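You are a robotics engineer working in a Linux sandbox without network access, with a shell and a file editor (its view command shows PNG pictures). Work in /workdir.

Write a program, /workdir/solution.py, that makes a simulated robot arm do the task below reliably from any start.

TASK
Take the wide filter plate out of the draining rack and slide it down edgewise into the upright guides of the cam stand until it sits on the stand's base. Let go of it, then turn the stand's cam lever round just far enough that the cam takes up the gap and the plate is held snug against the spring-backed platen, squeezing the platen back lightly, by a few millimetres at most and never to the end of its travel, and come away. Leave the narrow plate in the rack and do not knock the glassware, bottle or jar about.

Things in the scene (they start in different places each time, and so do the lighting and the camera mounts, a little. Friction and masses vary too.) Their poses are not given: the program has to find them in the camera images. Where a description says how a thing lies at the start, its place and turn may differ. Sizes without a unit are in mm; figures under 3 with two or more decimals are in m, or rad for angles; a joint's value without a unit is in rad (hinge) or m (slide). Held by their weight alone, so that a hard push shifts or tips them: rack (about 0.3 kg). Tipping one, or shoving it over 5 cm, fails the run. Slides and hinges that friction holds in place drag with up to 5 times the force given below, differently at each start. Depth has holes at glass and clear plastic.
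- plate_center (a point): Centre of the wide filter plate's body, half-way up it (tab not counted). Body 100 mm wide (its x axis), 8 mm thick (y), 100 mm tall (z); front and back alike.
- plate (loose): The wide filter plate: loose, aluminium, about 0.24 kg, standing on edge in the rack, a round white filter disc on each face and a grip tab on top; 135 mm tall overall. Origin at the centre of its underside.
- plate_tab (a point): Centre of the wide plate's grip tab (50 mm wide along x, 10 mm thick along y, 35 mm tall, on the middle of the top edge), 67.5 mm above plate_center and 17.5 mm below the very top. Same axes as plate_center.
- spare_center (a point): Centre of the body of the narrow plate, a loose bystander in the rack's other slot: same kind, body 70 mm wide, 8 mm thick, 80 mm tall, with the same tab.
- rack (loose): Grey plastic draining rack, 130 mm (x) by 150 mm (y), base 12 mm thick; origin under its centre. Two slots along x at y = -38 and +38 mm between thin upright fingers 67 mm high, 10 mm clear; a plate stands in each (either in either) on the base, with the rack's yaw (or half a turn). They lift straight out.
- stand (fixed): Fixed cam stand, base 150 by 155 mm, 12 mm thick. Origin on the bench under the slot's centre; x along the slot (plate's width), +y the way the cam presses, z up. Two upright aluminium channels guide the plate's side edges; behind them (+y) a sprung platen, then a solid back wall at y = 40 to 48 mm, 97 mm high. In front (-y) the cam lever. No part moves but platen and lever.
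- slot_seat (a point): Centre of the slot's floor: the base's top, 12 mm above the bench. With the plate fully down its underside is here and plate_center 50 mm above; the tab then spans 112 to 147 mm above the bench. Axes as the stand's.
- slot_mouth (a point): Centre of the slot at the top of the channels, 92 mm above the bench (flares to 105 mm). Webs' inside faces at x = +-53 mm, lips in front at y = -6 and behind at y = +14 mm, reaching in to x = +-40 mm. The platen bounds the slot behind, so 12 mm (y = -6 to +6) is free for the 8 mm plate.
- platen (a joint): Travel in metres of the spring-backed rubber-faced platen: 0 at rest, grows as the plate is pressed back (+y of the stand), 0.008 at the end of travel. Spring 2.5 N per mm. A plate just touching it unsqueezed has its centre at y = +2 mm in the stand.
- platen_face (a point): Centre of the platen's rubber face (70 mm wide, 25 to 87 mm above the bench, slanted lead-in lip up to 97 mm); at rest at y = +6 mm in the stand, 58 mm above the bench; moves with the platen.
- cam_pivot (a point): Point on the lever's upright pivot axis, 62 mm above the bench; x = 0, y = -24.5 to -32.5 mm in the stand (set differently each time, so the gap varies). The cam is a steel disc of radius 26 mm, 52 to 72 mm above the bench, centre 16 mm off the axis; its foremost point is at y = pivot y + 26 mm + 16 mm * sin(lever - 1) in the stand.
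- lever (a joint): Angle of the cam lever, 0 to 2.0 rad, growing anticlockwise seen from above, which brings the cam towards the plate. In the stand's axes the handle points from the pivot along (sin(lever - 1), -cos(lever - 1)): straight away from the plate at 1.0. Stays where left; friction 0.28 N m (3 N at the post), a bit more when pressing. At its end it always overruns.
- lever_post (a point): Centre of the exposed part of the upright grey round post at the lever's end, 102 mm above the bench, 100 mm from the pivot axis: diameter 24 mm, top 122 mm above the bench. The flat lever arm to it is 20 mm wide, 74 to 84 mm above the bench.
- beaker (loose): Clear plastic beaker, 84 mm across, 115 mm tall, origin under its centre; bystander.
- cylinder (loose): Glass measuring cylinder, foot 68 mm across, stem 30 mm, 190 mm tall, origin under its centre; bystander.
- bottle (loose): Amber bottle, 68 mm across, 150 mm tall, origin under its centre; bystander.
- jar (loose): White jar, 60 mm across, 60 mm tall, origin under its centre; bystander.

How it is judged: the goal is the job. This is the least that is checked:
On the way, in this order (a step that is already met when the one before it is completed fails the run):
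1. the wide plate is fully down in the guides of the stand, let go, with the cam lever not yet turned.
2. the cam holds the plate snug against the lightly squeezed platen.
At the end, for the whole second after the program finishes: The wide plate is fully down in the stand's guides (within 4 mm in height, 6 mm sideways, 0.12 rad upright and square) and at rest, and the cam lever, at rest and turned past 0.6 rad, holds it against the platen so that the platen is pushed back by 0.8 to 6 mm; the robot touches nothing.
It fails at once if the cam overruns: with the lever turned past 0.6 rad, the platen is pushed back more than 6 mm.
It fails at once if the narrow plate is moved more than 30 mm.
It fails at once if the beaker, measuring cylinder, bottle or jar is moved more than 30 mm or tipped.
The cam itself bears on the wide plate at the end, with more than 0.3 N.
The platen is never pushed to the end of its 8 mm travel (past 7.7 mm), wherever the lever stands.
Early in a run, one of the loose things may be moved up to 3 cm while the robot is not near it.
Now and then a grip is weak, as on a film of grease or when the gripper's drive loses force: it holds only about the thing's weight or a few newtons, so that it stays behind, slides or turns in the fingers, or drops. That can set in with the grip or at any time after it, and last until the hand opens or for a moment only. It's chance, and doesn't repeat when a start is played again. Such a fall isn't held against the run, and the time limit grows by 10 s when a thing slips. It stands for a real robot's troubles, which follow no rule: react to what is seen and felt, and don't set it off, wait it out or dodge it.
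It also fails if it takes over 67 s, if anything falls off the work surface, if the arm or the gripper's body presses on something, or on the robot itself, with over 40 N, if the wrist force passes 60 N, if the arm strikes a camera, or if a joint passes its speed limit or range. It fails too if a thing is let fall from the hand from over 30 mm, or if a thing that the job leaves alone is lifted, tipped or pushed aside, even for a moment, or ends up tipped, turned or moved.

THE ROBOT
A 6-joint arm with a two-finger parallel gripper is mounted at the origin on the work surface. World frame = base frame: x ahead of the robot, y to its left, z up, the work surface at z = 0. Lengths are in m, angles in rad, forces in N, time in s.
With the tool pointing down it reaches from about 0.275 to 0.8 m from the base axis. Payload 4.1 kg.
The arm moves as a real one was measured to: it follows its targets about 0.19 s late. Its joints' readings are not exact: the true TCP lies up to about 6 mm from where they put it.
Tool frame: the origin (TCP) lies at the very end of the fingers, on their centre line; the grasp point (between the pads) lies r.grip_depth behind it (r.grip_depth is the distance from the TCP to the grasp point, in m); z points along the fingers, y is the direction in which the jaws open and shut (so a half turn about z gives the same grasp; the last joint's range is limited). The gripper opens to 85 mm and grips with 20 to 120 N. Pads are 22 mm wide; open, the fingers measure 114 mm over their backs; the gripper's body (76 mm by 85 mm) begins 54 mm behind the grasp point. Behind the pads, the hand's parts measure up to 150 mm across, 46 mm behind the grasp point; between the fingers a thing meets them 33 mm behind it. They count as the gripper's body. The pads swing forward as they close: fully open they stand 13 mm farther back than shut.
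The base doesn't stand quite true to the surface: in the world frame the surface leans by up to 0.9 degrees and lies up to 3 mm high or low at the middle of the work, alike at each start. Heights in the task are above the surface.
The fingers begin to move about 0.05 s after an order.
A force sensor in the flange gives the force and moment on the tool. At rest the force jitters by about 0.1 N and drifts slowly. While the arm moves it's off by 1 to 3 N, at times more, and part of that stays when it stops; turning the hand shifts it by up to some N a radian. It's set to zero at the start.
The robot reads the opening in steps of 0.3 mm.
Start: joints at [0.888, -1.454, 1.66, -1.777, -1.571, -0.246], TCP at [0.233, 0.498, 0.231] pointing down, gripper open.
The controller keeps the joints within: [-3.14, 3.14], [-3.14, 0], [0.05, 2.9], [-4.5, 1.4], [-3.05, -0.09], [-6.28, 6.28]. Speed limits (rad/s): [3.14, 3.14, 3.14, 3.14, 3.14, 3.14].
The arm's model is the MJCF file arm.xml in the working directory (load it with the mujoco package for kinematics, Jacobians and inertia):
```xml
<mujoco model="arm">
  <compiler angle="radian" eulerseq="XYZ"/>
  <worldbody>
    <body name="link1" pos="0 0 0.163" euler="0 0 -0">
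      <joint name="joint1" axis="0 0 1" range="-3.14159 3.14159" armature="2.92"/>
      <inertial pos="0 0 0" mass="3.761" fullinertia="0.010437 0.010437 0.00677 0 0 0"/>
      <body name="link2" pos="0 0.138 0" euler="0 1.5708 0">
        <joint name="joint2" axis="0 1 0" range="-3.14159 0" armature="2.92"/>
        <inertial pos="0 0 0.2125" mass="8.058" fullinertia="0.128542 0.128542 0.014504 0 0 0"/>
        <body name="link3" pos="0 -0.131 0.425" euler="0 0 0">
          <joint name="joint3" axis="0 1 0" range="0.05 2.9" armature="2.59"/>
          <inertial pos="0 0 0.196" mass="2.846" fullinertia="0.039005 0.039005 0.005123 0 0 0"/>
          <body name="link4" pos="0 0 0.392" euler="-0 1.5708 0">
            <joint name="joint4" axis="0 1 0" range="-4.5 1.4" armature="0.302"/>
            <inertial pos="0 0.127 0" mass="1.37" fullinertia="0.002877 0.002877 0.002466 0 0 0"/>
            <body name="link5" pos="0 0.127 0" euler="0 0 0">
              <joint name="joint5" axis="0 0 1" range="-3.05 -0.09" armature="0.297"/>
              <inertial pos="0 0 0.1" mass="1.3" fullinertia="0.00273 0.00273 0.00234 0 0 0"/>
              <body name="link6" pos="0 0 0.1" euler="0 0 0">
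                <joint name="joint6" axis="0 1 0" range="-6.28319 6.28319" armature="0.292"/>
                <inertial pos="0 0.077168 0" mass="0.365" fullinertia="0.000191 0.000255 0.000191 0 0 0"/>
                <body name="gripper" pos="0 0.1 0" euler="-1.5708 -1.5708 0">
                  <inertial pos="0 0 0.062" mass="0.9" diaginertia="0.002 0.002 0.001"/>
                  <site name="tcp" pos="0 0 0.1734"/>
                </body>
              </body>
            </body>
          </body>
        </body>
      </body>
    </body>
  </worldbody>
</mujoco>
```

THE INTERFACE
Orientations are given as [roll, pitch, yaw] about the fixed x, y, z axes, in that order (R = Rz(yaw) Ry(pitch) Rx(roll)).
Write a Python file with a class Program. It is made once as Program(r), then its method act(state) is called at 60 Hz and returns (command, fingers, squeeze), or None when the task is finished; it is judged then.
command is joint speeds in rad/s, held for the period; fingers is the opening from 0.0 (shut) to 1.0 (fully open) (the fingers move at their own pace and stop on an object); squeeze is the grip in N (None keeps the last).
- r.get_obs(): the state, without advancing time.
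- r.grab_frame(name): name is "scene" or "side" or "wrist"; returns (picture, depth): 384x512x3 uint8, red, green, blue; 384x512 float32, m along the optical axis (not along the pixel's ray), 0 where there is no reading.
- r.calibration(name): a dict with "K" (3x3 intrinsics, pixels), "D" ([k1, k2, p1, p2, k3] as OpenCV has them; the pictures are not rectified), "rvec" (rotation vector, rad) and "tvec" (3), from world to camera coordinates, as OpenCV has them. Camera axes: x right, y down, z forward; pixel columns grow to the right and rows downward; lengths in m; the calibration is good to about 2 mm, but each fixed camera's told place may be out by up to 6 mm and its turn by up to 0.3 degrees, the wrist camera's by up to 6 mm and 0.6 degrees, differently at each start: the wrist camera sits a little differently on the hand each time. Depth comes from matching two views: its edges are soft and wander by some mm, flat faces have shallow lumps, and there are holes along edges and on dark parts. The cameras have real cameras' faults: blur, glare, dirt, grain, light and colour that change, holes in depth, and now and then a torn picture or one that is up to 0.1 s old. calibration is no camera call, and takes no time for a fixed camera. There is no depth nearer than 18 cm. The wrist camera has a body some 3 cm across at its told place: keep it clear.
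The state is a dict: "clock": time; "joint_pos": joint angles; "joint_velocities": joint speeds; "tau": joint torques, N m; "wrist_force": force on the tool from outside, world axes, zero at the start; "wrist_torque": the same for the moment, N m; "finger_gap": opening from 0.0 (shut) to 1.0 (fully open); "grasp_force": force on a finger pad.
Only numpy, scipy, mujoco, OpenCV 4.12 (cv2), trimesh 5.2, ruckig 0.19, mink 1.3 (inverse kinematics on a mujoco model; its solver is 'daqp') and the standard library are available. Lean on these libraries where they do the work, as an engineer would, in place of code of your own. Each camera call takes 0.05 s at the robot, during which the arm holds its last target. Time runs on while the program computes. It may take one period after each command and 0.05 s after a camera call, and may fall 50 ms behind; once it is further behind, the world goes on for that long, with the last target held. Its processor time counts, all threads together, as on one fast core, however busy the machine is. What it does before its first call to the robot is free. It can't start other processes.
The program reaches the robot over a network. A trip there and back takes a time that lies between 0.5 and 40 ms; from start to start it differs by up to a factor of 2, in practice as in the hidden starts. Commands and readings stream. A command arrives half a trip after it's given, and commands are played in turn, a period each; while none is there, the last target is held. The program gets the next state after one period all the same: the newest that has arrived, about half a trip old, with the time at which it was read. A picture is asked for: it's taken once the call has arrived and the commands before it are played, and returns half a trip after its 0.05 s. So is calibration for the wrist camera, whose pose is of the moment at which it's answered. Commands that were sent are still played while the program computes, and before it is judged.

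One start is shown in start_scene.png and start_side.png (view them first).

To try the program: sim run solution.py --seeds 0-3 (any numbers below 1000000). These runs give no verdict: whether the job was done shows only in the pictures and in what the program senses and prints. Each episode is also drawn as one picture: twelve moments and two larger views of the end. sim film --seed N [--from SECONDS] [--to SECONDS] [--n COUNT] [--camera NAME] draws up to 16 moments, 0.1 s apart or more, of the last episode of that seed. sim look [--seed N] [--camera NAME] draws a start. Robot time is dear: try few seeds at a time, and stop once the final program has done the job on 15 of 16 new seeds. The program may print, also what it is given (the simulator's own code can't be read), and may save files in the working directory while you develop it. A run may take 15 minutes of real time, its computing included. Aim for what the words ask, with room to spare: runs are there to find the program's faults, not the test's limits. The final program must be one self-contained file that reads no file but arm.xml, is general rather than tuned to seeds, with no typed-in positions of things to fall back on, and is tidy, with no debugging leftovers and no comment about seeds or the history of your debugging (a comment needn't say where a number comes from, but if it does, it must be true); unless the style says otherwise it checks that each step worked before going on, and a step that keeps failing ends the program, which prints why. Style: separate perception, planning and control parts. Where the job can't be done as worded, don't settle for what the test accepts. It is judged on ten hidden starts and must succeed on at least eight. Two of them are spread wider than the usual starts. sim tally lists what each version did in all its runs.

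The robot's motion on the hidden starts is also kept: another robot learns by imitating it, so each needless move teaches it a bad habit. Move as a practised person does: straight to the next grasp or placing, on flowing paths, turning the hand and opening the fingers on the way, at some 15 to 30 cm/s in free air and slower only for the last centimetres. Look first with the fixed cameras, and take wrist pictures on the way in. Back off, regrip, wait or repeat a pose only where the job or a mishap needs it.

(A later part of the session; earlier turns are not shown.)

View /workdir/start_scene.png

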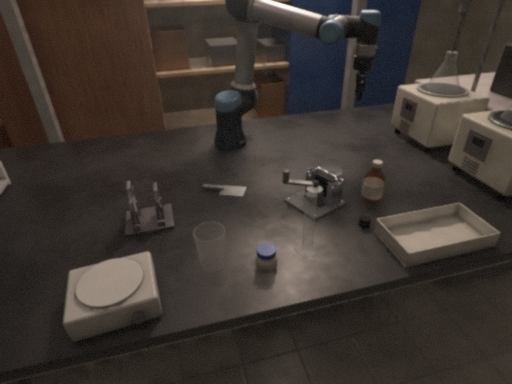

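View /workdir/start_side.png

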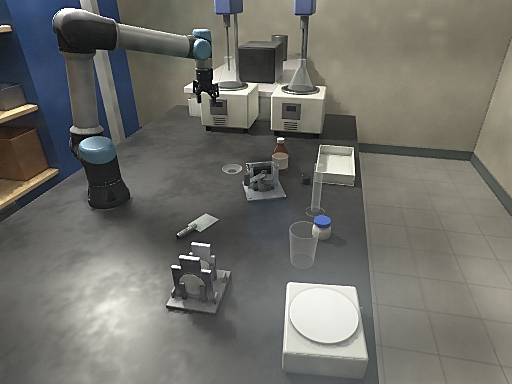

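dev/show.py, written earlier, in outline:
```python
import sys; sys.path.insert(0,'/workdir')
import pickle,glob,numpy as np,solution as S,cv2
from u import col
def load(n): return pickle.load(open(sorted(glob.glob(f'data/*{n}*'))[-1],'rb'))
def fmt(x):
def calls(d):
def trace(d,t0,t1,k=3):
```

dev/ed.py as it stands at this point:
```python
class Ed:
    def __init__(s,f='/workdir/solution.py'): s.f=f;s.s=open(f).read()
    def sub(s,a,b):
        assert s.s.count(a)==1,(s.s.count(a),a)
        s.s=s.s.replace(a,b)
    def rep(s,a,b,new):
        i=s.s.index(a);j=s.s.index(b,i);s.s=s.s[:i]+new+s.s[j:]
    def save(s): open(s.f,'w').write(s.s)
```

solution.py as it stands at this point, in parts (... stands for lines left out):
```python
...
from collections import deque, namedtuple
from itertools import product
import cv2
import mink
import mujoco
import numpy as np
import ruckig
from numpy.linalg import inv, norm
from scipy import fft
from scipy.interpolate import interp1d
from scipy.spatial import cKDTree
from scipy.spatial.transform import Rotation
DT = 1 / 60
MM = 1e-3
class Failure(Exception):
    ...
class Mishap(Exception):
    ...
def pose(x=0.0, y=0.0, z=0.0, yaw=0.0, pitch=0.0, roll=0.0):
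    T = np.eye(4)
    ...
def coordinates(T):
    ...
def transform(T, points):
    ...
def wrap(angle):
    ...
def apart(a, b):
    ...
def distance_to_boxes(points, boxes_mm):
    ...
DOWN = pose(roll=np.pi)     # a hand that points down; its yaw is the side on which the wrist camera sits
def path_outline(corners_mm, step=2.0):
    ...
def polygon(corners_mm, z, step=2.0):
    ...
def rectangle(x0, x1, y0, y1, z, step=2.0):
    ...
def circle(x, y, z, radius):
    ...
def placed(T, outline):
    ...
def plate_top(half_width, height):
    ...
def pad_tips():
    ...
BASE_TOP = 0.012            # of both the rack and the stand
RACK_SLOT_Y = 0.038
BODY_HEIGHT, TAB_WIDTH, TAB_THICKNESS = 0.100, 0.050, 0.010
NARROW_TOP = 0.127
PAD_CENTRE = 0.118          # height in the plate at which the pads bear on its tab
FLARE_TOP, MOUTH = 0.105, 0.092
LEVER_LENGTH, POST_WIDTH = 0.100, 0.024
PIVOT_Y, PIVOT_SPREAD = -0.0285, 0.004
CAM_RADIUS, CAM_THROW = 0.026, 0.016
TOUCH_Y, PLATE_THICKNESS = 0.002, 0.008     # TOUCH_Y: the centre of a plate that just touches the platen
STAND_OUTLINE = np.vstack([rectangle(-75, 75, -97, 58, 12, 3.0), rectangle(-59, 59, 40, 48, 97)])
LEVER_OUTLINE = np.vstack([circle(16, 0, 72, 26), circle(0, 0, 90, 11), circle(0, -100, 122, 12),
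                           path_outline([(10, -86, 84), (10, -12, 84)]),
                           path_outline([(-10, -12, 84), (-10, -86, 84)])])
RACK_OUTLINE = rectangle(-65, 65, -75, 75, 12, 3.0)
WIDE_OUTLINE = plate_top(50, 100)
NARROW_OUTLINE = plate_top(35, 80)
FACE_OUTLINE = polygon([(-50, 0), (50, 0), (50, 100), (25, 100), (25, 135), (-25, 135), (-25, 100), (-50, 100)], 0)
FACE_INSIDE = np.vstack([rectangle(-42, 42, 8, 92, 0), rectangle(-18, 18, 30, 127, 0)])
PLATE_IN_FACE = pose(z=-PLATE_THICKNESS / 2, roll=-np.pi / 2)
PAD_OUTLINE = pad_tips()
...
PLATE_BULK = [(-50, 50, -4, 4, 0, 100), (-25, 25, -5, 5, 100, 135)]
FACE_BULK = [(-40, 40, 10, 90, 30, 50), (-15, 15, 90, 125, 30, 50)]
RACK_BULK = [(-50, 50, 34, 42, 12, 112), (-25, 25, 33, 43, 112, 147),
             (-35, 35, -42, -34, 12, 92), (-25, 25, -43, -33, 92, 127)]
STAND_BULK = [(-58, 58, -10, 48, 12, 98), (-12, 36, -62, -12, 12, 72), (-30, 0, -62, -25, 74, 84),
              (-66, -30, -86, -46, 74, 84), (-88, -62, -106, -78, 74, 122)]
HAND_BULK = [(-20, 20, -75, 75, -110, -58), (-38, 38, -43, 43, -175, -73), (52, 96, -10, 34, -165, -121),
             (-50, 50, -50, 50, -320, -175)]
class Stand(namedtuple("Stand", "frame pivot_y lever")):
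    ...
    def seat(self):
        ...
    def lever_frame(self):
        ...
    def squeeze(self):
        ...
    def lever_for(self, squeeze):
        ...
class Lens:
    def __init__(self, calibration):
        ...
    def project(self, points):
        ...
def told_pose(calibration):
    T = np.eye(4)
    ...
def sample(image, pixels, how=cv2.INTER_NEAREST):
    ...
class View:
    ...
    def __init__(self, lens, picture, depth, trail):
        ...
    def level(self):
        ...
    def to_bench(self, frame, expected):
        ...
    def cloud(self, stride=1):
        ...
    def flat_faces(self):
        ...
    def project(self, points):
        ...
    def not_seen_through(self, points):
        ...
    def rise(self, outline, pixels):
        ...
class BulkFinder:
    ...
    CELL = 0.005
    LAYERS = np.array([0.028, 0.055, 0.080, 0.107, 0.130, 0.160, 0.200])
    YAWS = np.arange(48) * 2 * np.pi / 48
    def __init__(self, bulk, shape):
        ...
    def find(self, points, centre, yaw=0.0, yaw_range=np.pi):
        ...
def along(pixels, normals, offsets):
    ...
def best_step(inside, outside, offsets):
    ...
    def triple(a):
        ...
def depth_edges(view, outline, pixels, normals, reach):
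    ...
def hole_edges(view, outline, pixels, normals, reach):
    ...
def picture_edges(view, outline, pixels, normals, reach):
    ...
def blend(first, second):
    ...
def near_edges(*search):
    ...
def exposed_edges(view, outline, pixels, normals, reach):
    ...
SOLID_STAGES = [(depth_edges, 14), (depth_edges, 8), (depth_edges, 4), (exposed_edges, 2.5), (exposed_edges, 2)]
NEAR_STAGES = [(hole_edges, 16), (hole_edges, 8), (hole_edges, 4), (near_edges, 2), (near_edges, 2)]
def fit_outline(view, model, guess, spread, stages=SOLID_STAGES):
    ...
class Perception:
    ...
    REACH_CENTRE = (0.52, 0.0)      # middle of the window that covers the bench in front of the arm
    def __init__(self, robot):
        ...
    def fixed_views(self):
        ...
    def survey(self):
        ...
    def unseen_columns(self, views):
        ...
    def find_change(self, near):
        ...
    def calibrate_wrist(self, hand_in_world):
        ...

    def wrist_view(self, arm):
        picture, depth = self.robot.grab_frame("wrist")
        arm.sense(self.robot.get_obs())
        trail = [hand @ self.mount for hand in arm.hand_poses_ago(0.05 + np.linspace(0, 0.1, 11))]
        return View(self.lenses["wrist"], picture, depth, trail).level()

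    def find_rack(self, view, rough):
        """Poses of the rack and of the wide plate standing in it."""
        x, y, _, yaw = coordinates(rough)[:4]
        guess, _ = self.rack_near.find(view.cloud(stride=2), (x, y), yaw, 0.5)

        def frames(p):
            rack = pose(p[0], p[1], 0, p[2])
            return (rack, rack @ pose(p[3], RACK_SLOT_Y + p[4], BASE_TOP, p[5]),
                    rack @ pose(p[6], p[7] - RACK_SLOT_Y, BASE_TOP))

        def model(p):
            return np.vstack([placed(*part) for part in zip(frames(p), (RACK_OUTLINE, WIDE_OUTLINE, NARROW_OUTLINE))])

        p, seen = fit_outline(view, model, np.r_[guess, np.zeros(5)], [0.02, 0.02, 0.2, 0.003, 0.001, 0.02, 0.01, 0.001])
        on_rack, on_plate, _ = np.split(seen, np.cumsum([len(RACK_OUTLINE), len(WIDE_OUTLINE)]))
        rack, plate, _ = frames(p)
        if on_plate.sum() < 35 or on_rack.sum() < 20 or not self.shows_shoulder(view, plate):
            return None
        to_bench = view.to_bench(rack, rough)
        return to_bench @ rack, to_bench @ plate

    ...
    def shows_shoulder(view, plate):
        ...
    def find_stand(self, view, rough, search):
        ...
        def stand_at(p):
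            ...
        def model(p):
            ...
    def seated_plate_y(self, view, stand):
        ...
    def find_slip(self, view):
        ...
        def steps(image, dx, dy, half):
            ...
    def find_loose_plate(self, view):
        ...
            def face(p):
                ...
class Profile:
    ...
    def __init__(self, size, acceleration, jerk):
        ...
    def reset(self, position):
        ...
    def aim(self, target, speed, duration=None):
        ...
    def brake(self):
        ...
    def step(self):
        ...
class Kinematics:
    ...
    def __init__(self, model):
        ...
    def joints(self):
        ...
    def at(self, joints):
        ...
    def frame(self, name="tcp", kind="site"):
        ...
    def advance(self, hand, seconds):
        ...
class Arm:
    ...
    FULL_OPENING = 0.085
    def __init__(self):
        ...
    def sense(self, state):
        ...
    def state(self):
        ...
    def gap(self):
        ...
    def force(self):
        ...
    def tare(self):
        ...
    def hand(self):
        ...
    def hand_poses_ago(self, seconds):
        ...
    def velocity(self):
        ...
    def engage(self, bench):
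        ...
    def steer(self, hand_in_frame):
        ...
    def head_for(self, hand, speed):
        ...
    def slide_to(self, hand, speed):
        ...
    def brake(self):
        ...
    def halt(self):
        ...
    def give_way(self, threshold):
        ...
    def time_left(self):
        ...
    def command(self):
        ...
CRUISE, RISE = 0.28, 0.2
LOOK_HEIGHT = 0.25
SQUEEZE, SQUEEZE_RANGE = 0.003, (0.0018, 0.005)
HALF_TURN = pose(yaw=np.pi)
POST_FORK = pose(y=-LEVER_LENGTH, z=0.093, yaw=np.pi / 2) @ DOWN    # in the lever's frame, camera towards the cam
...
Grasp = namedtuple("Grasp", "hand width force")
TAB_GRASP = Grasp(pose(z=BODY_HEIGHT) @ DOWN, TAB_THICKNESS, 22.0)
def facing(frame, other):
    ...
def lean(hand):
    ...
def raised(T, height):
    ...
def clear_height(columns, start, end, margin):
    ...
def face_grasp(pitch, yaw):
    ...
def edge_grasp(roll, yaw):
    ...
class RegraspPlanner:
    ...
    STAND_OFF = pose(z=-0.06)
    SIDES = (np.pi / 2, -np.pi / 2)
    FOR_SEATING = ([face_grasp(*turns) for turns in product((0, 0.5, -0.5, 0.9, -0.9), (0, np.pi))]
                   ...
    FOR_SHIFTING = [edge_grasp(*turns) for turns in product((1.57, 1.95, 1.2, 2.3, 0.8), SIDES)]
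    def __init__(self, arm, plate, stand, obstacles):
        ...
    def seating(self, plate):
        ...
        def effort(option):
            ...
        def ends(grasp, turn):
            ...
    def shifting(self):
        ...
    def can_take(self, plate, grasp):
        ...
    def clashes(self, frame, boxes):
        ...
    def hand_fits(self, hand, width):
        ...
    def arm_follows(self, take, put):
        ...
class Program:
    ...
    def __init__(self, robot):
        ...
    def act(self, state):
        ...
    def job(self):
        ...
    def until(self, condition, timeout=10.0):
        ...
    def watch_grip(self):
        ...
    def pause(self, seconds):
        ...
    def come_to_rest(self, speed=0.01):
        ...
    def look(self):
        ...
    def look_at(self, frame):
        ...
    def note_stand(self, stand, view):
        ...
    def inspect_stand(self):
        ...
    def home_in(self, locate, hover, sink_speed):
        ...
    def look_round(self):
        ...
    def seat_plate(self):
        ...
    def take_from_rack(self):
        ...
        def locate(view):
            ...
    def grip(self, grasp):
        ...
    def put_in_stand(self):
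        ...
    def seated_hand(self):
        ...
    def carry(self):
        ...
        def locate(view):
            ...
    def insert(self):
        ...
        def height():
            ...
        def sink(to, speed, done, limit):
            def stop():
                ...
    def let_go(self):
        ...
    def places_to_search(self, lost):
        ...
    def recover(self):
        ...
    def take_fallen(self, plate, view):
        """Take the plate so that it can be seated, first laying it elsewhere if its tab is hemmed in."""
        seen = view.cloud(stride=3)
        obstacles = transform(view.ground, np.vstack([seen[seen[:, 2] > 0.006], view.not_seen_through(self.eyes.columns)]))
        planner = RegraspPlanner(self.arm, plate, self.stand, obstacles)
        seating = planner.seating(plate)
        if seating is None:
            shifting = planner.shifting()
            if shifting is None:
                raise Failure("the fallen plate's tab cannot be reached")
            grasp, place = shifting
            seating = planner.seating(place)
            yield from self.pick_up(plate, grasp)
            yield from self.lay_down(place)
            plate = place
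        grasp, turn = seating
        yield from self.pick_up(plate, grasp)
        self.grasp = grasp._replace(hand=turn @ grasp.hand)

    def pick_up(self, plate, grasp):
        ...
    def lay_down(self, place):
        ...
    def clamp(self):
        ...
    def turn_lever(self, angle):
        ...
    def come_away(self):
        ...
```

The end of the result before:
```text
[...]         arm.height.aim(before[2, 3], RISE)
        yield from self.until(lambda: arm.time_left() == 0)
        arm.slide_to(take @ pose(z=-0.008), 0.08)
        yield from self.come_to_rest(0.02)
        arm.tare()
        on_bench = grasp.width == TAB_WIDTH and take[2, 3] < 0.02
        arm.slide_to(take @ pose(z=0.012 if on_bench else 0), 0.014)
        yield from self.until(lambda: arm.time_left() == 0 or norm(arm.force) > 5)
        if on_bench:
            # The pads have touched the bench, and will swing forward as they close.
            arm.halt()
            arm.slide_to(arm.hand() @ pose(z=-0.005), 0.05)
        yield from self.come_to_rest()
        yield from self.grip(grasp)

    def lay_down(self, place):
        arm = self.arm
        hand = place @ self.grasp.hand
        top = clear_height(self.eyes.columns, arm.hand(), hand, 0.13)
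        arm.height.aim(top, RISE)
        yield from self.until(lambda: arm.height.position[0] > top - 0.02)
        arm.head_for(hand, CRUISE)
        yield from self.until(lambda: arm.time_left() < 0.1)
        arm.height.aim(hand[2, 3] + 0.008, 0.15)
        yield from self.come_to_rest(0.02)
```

```bash
cd /workdir && sed -n 1250,1320p solution.py; cat dev/t6.py; cat dev/fault.py; cat dev/rec.py; sim tally
```

```text
        yield from self.come_to_rest(0.02)
        arm.tare()
        arm.height.aim(hand[2, 3] - 0.008, 0.015)
        yield from self.until(lambda: arm.time_left() == 0 or arm.force[2] > 5)
        arm.halt()
        self.grasp, arm.opening = None, TAB_WIDTH + 0.016
        yield from self.pause(0.2)
        arm.height.aim(top + 0.04, RISE)
        yield from self.until(lambda: arm.height.position[0] > top - 0.03)

    # ------------------------------------------------------------------ the lever

    def clamp(self):
        for _ in range(3):
            yield from self.turn_lever(self.stand.lever_for(SQUEEZE))
            squeeze = yield from self.come_away()
            if SQUEEZE_RANGE[0] < squeeze < SQUEEZE_RANGE[1]:
                print(f"Done: the plate is clamped, the platen pushed back by about {squeeze / MM:.1f} mm.")
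                return
            print(f"Recovering: the platen is pushed back by {squeeze / MM:.1f} mm")
        raise Failure("the cam could not be set to a light squeeze")

    def turn_lever(self, angle):
        """Fork the post loosely, so that small errors in the arc raise no force, and swing it round the pivot."""
        arm = self.arm
        post = self.stand.lever_frame() @ POST_FORK
        arm.opening = 0.046
        arm.head_for(post, CRUISE)
        yield from self.until(lambda: max(arm.travel.time_left, arm.turn.time_left) < 0.3)
        arm.height.aim(post[2, 3], 0.14)
        arm.tare()
        yield from self.until(lambda: arm.hand()[2, 3] < post[2, 3] + 0.02 or arm.force[2] > 15)
        if arm.force[2] > 15:
            arm.halt()
            return
        arm.opening, arm.squeeze = POST_WIDTH + 0.003, 60.0
        yield from self.until(lambda: arm.time_left() == 0)
        arm.steer(POST_FORK)
        arm.turn.aim(arm.turn.position + (angle - self.stand.lever, 0, 0), 0.9)
        yield from self.until(lambda: arm.time_left() == 0 or norm(arm.force) > 35)
        arm.brake()
        yield from self.come_to_rest()
        x, y, _ = transform(inv(self.stand.frame @ pose(y=self.stand.pivot_y)), arm.hand()[:3, 3])
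        self.stand = self.stand._replace(lever=1 + np.arctan2(x, -y))

    def come_away(self):
        """Leave the post, rise, and return the squeeze that the cam is seen to give."""
        arm = self.arm
        arm.opening = 0.046
        yield from self.until(lambda: arm.gap > POST_WIDTH + 0.005, 1.0)
        arm.steer(DOWN)
        arm.height.aim(LOOK_HEIGHT, RISE)
        yield from self.come_to_rest(0.04)
        found = self.eyes.find_stand(self.look(), self.stand, search=False)
        if found and found[1] is not None:
            self.stand, plate_y = found[0]._replace(pivot_y=self.stand.pivot_y), found[1]
        else:
            plate_y = yield from self.inspect_stand()
        if plate_y is None:
            raise Failure("the plate is no longer fully down in the stand")
        return np.average([self.stand.squeeze(), plate_y - TOUCH_Y], weights=[2, 1])
from show import *
import time
for nm in sys.argv[1:]:
    d=load(nm);L=S.Lens(d['cal']['wrist']);c=[c for c in d['calls'] if c[1]=='find_loose_plate' and c[4] is not None][0]
    v=S.View(L,*d['frames'][c[2][0][1]][1],c[2][0][2]).level();plate=c[4]
    st=S.Stand(*[c for c in d['calls'] if c[1]=='find_stand' and c[4]][-1][4][0])
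    A=S.Arm();A.sense([l for l in d['log'] if l[0]['clock']<c[0]][-1][0]);A.engage(d['bench'])
    seen=v.cloud(stride=3);t=time.time();P=S.RegraspPlanner(A,plate,st,S.transform(v.ground,np.vstack([seen[seen[:,2]>.006],v.not_seen_through(d['columns'])])))
    s=P.seating(plate);print(nm,fmt(plate),'direct',s and fmt(s[0].hand),end=' ')
    if not s: h=P.shifting();print('shift',h and (fmt(plate@h[0].hand@S.DOWN),fmt(h[1])),end='')
    print(' %.2f s'%(time.time()-t))
"""Opens the fingers for a moment, to try the recovery."""
import sys; sys.path.insert(0,'/workdir/dev')
import rec, numpy as np
def make(phase,delay,ticks):
    class P(rec.Program):
        PART=True
        t0=None;n=0
        def act(s,st):
            o=super().act(st)
            if o is None: return o
            if s.t0 is None and s.stack().startswith(phase): s.t0=st['clock']
            if s.t0 is not None and st['clock']>=s.t0+delay and s.n<ticks:
                s.n+=1
                if s.n==1: print('fault at',st['clock'],s.arm.hand()[:3,3].round(3))
                return o[0],0.014/0.085,o[2]
            return o
    return P
def misgrip(dz,pitch):
    S=rec.S
    class P(rec.Program):
        PART=True
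        def __init__(s,r):
            super().__init__(r);f=s.eyes.find_rack
            def g(*a):
                o=f(*a);return o and (o[0],S.facing(o[1],s.stand.frame)@S.pose(z=.118+dz,pitch=pitch)@S.pose(z=-.118))
            s.eyes.find_rack=g
    return P
"""Runs solution.py and records what it senses."""
import sys; sys.path.insert(0,'/workdir')
import importlib, pickle, time, os, numpy as np, solution as S
def plain(o): return tuple(plain(x) for x in o) if isinstance(o,tuple) else o
class Tap:
    def __init__(s,r,rec): s.r=r;s.rec=rec
    def __getattr__(s,k): return getattr(s.r,k)
    def grab_frame(s,n):
        a=s.r.get_obs();f=s.r.grab_frame(n);s.rec['frames'].append((n,f,a,s.r.get_obs()));return f
    def calibration(s,n):
        c=s.r.calibration(n);s.rec['cal'].setdefault(n,c);return c
class Program(S.Program):
    def __init__(s,r):
        s.rec=dict(frames=[],cal={},log=[],views=[],calls=[]);super().__init__(Tap(r,s.rec))
        for name in [n for n in dir(S.Perception) if n.startswith(('find_','survey','tallest','calibrate','wrist_view'))]: s.wrap(name)
    def wrap(s,name):
        f=getattr(s.eyes,name)
        def g(*a,**k):
            t=time.process_time();o=f(*a,**k)
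            a=[('view',len(s.rec['frames'])-1,x.trail,x.level_drift,x.height_drift) if isinstance(x,S.View) else (tuple(x) if isinstance(x,tuple) else x) for x in a if not callable(x)]
            if name!='wrist_view': s.rec['calls'].append((s.arm.state['clock'],name,a,k,plain(o),time.process_time()-t))
            if name=='find_stand': s.dump('data/part_%d.pkl'%os.getpid())
            return o
        setattr(s.eyes,name,g)
    PART=False
    def dump(s,f):
        if s.PART: s.rec['bench']=s.eyes.bench;s.rec['mount']=s.eyes.mount;pickle.dump(s.rec,open('/workdir/'+f,'wb'))
    def stack(s):
        g=s.script;n=[]
        while g is not None and hasattr(g,'gi_code'): n.append(g.gi_code.co_name);g=g.gi_yieldfrom
        return '/'.join(x for x in n[1:] if x not in('until','pause','come_to_rest','seat_plate','put_in_stand','clamp','sink'))
    def act(s,st):
        try: o=super().act(st)
        except Exception:
            import traceback;traceback.print_exc(file=sys.stdout);o=None
        a=s.arm
        if o is None:
            for n in('scene','side','wrist'): s.eyes.robot.grab_frame(n)
            s.rec['columns']=s.eyes.columns;s.rec['bench']=s.eyes.bench;s.rec['mount']=s.eyes.mount
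            name='run_%.0f_%.0f_%d'%(s.stand.frame[0,3]*1e3,s.stand.frame[1,3]*1e3,os.getpid()) if s.stand else 'run_fail_%d'%os.getpid()
            pickle.dump(s.rec,open(f'/workdir/data/{name}.pkl','wb'))
            ph=[];
            for l in s.rec['log']:
                if not ph or ph[-1][1]!=l[1]: ph.append((round(l[0]['clock'],1),l[1]))
            print(name,' '.join(f'{t}:{p}' for t,p in ph))
        else: s.rec['log'].append((st,s.stack(),a.commanded.joints.copy(),a.opening,a.force.copy()))
        return o
versions 1-2: 11 runs
version 3, dev/rec.py: 3 runs, on seeds 0-2; peak wrist force 48 N, highest fall 0 mm, largest shift of a thing to be left alone 0 mm
version 4, dev/rec.py: 8 runs, on seeds 0-7; peak wrist force 17 N, highest fall 0 mm, largest shift of a thing to be left alone 0 mm
version 5, dev/rec.py: 2 runs, on seeds 8-9; peak wrist force 18 N, highest fall 0 mm, largest shift of a thing to be left alone 0 mm
version 6, dev/f_stay.py: 1 runs, on seeds 10; peak wrist force 13 N, highest fall 0 mm, largest shift of a thing to be left alone 0 mm
version 7, dev/f_slide.py: 1 runs, on seeds 11; peak wrist force 14 N, highest fall 46 mm, largest shift of a thing to be left alone 1 mm
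version 8, dev/f_drop.py: 1 runs, on seeds 12; peak wrist force 5 N, highest fall 90 mm, largest shift of a thing to be left alone 0 mm
version 9, dev/f_mouth.py: 1 runs, on seeds 13; peak wrist force 15 N, highest fall 59 mm, largest shift of a thing to be left alone 0 mm
version 10, dev/f_drop.py: 4 runs, on seeds 14-16; peak wrist force 20 N, highest fall 107 mm, largest shift of a thing to be left alone 7 mm
version 11, dev/f_slide.py: 2 runs, on seeds 17; peak wrist force 64 N, highest fall 0 mm, largest shift of a thing to be left alone 0 mm
version 12, dev/f_turn.py: 2 runs, on seeds 0; peak wrist force 60 N, highest fall 0 mm, largest shift of a thing to be left alone 0 mm
version 13, dev/f_turn2.py: 1 runs, on seeds 18; peak wrist force 15 N, highest fall 0 mm, largest shift of a thing to be left alone 0 mm
version 14, dev/f_drop2.py: 3 runs, on seeds 19-21; peak wrist force 29 N, highest fall 129 mm, largest shift of a thing to be left alone 4 mm
The program as it stands hasn't run.
```

```bash
cd /workdir && cat > dev/t9.py <<'E'
from show import *
from itertools import product
for nm in sys.argv[1:]:
    d=load(nm);L=S.Lens(d['cal']['wrist']);c=[c for c in d['calls'] if c[1]=='find_loose_plate' and c[4] is not None][0]
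    v=S.View(L,*d['frames'][c[2][0][1]][1],c[2][0][2]).level();plate=c[4]
    cv2.imwrite('pics/a.png',cv2.resize(d['frames'][c[2][0][1]][1][0][...,::-1],None,fx=2,fy=2))
    st=S.Stand(*[c for c in d['calls'] if c[1]=='find_stand' and c[4]][-1][4][0])
    A=S.Arm();A.sense([l for l in d['log'] if l[0]['clock']<c[0]][-1][0]);A.engage(d['bench'])
    seen=v.cloud(stride=3);P=S.RegraspPlanner(A,plate,st,S.transform(v.ground,np.vstack([seen[seen[:,2]>.006],v.not_seen_through(d['columns'])])))
    print('plate in stand',fmt(S.inv(st.frame)@plate),'tab',S.transform(S.inv(st.frame)@plate,np.array([0,0,.118])))
    for g in P.FOR_SHIFTING+P.FOR_SEATING:
        take=plate@g.hand;out=[]
        for hand in(take,take@P.STAND_OFF):
            inner=g.width/S.MM/2
            fingers=[(-11,11,inner,inner+22,-58,-5),(-11,11,-inner-22,-inner,-58,-5)]
            for boxes in (fingers[:1],fingers[1:],S.HAND_BULK):
                corners=np.array([c for box in boxes for c in product(box[:2],box[2:4],box[4:])])*S.MM
                near=P.obstacles
                hit=near[S.distance_to_boxes(S.transform(S.inv(hand),near),boxes)<.003]
                out.append((round(S.transform(hand,corners)[:,2].min()*1e3),len(hit),(S.transform(S.inv(st.frame),hit).mean(0)*1e3).round().tolist() if len(hit) else ''))
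        if S.lean(take)<1: print(round(S.lean(take),2),out)
E
python dev/t9.py run_555_167_9106
```

View /workdir/pics/a.png

```text
plate in stand [   25.4  -198.2     3.4   221.1     1.2 -1444.6] tab [-0.  -0.1  0. ]
0.11 [(21, 0, ''), (20, 5, [-42.0, -86.0, 31.0]), (72, 39, [-62.0, -94.0, 104.0]), (80, 0, ''), (80, 0, ''), (131, 1, [-34.0, -103.0, 210.0])]
0.11 [(20, 5, [-42.0, -86.0, 31.0]), (21, 0, ''), (72, 39, [-62.0, -94.0, 104.0]), (80, 0, ''), (80, 0, ''), (131, 1, [-34.0, -103.0, 210.0])]
0.49 [(21, 0, ''), (20, 5, [-42.0, -86.0, 31.0]), (63, 0, ''), (74, 0, ''), (73, 0, ''), (115, 0, '')]
0.49 [(20, 5, [-42.0, -86.0, 31.0]), (21, 0, ''), (63, 0, ''), (73, 0, ''), (74, 0, ''), (115, 0, '')]
0.26 [(23, 3, [22.0, -57.0, 67.0]), (22, 5, [-42.0, -86.0, 31.0]), (71, 129, [-31.0, -63.0, 87.0]), (81, 0, ''), (80, 9, [-43.0, -71.0, 81.0]), (129, 0, '')]
0.26 [(22, 5, [-42.0, -86.0, 31.0]), (23, 3, [22.0, -57.0, 67.0]), (71, 129, [-31.0, -63.0, 87.0]), (80, 9, [-43.0, -71.0, 81.0]), (81, 0, ''), (129, 0, '')]
0.84 [(21, 0, ''), (21, 5, [-42.0, -86.0, 31.0]), (46, 0, ''), (61, 0, ''), (61, 0, ''), (86, 0, '')]
0.84 [(21, 5, [-42.0, -86.0, 31.0]), (21, 0, ''), (34, 0, ''), (61, 0, ''), (61, 0, ''), (74, 0, '')]
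0.66 [(22, 3, [22.0, -57.0, 67.0]), (21, 5, [-42.0, -86.0, 31.0]), (57, 348, [-8.0, -12.0, 81.0]), (69, 17, [22.0, -41.0, 71.0]), (69, 23, [-40.0, -62.0, 81.0]), (105, 7, [-24.0, 5.0, 105.0])]
0.66 [(21, 5, [-42.0, -86.0, 31.0]), (22, 3, [22.0, -57.0, 67.0]), (57, 263, [-6.0, -30.0, 80.0]), (69, 23, [-40.0, -62.0, 81.0]), (69, 17, [22.0, -41.0, 71.0]), (105, 7, [-24.0, 5.0, 105.0])]
0.66 [(22, 3, [22.0, -57.0, 67.0]), (21, 5, [-42.0, -86.0, 31.0]), (57, 348, [-8.0, -12.0, 81.0]), (69, 17, [22.0, -41.0, 71.0]), (69, 23, [-40.0, -62.0, 81.0]), (105, 7, [-24.0, 5.0, 105.0])]
0.66 [(21, 5, [-42.0, -86.0, 31.0]), (22, 3, [22.0, -57.0, 67.0]), (57, 263, [-6.0, -30.0, 80.0]), (69, 23, [-40.0, -62.0, 81.0]), (69, 17, [22.0, -41.0, 71.0]), (105, 7, [-24.0, 5.0, 105.0])]
0.41 [(22, 3, [22.0, -57.0, 67.0]), (22, 5, [-42.0, -86.0, 31.0]), (67, 178, [-15.0, -38.0, 81.0]), (77, 1, [20.0, -52.0, 70.0]), (77, 21, [-42.0, -66.0, 81.0]), (122, 0, '')]
0.41 [(22, 5, [-42.0, -86.0, 31.0]), (22, 3, [22.0, -57.0, 67.0]), (67, 158, [-15.0, -49.0, 79.0]), (77, 21, [-42.0, -66.0, 81.0]), (77, 1, [20.0, -52.0, 70.0]), (122, 0, '')]
```

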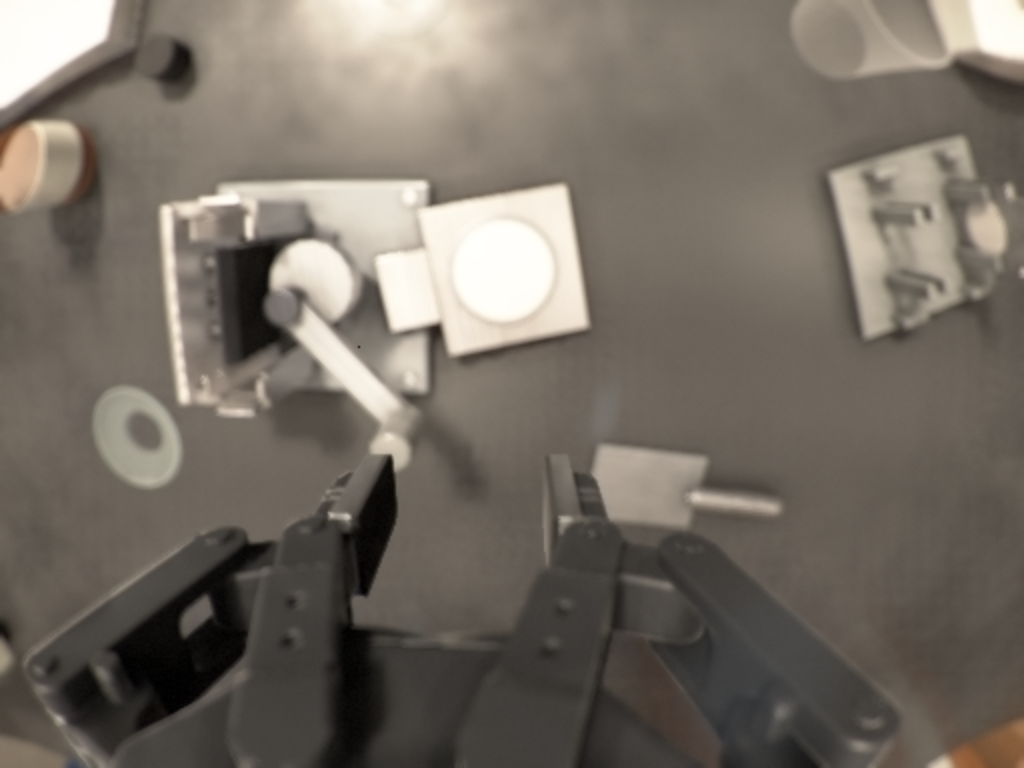

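```bash
cd /workdir && cat > /tmp/e.py <<'E'
import sys; sys.path.insert(0,'/workdir/dev')
from ed import Ed
e=Ed()
e.sub('''        seen = view.cloud(stride=3)
        obstacles = transform(view.ground, np.vstack([seen[seen[:, 2] > 0.006], view.not_seen_through(self.eyes.columns)]))
        planner = RegraspPlanner(self.arm, plate, self.stand, obstacles)
''','''        planner = RegraspPlanner(self.arm, plate, self.stand, self.eyes.obstacles(view))
''')
e.sub('''    def find_rack(self, view, rough):''','''    def obstacles(self, view):
        """Points of what the view shows above the bench, and of the tall things that it cannot rule out."""
        seen, tall = view.cloud(stride=3), self.columns[self.columns[:, 2] > 0.04]
        return transform(view.ground, np.vstack([seen[seen[:, 2] > 0.006], view.not_seen_through(tall)]))

    def find_rack(self, view, rough):''')
e.sub('''        arm.tare()
        _ = ((yield from sink(0, 0.05 if as_planned else 0.018, lambda: height() < MOUTH - BASE_TOP + 0.008 - doubt, 10))
             or (yield from sink(doubt, 0.12 if as_planned else 0.05, lambda: arm.height.time_left < 0.1, 10))
             or (yield from sink(-doubt - 0.002, 0.016, lambda: height() < -doubt, 4 if as_planned else 7)))
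''','''        # Height to aim for, speed, when the stage is over, and the force that ends the descent.
        stages = [(0, 0.05 if as_planned else 0.018, lambda: height() < MOUTH - BASE_TOP + 0.008 - doubt, 10),
                  (doubt, 0.12 if as_planned else 0.05, lambda: arm.height.time_left < 0.1, 10),
                  (-doubt - 0.002, 0.016, lambda: height() < -doubt, 4 if as_planned else 7)]
        arm.tare()
        for stage in stages:
            if (yield from sink(*stage)):
                break
''')
e.save()
E
python /tmp/e.py && sed -i 's/v.not_seen_through(d\[.columns.\])/v.not_seen_through(d["columns"][d["columns"][:,2]>.04])/' dev/t6.py dev/t9.py && python dev/t6.py run_538_142_9107 run_555_167_9106 run_487_249_9105 29809 29811 29808
```

```text
run_538_142_9107 [  489.   -112.9    14.4   401.     29.7 -1580.9] direct [    0.     -2.2   108.7 -1570.8   800.   3141.6]  0.06 s
run_555_167_9106 [  563.9   -32.1     9.7   139.4    -8.  -1456.5] direct None shift ('[ 546.8   89.1   21.7 1714.6 -493.5   -9.1]', '[  624.    -92.4     9.1   140.4     0.  -1570.8]') 0.14 s
run_487_249_9105 [  482.    -85.7     6.8 -1610.5    -8.3 -1542.1] direct [    0.      0.5   111.3  1570.8 -1050.   3141.6]  0.06 s
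29809 [  820.6  -108.5     9.3  1966.6    10.4 -1565.1] direct None shift None 2.71 s
29811 [  514.3   -84.8    11.6   600.1    31.2 -1576. ] direct [    0.     -2.2   108.7 -1570.8   800.   3141.6]  0.07 s
29808 [  563.7  -234.2    10.3  -405.5    -2.2 -1564.6] direct [   0.    -2.2  108.7 1570.8 -800.  3141.6]  0.08 s
```

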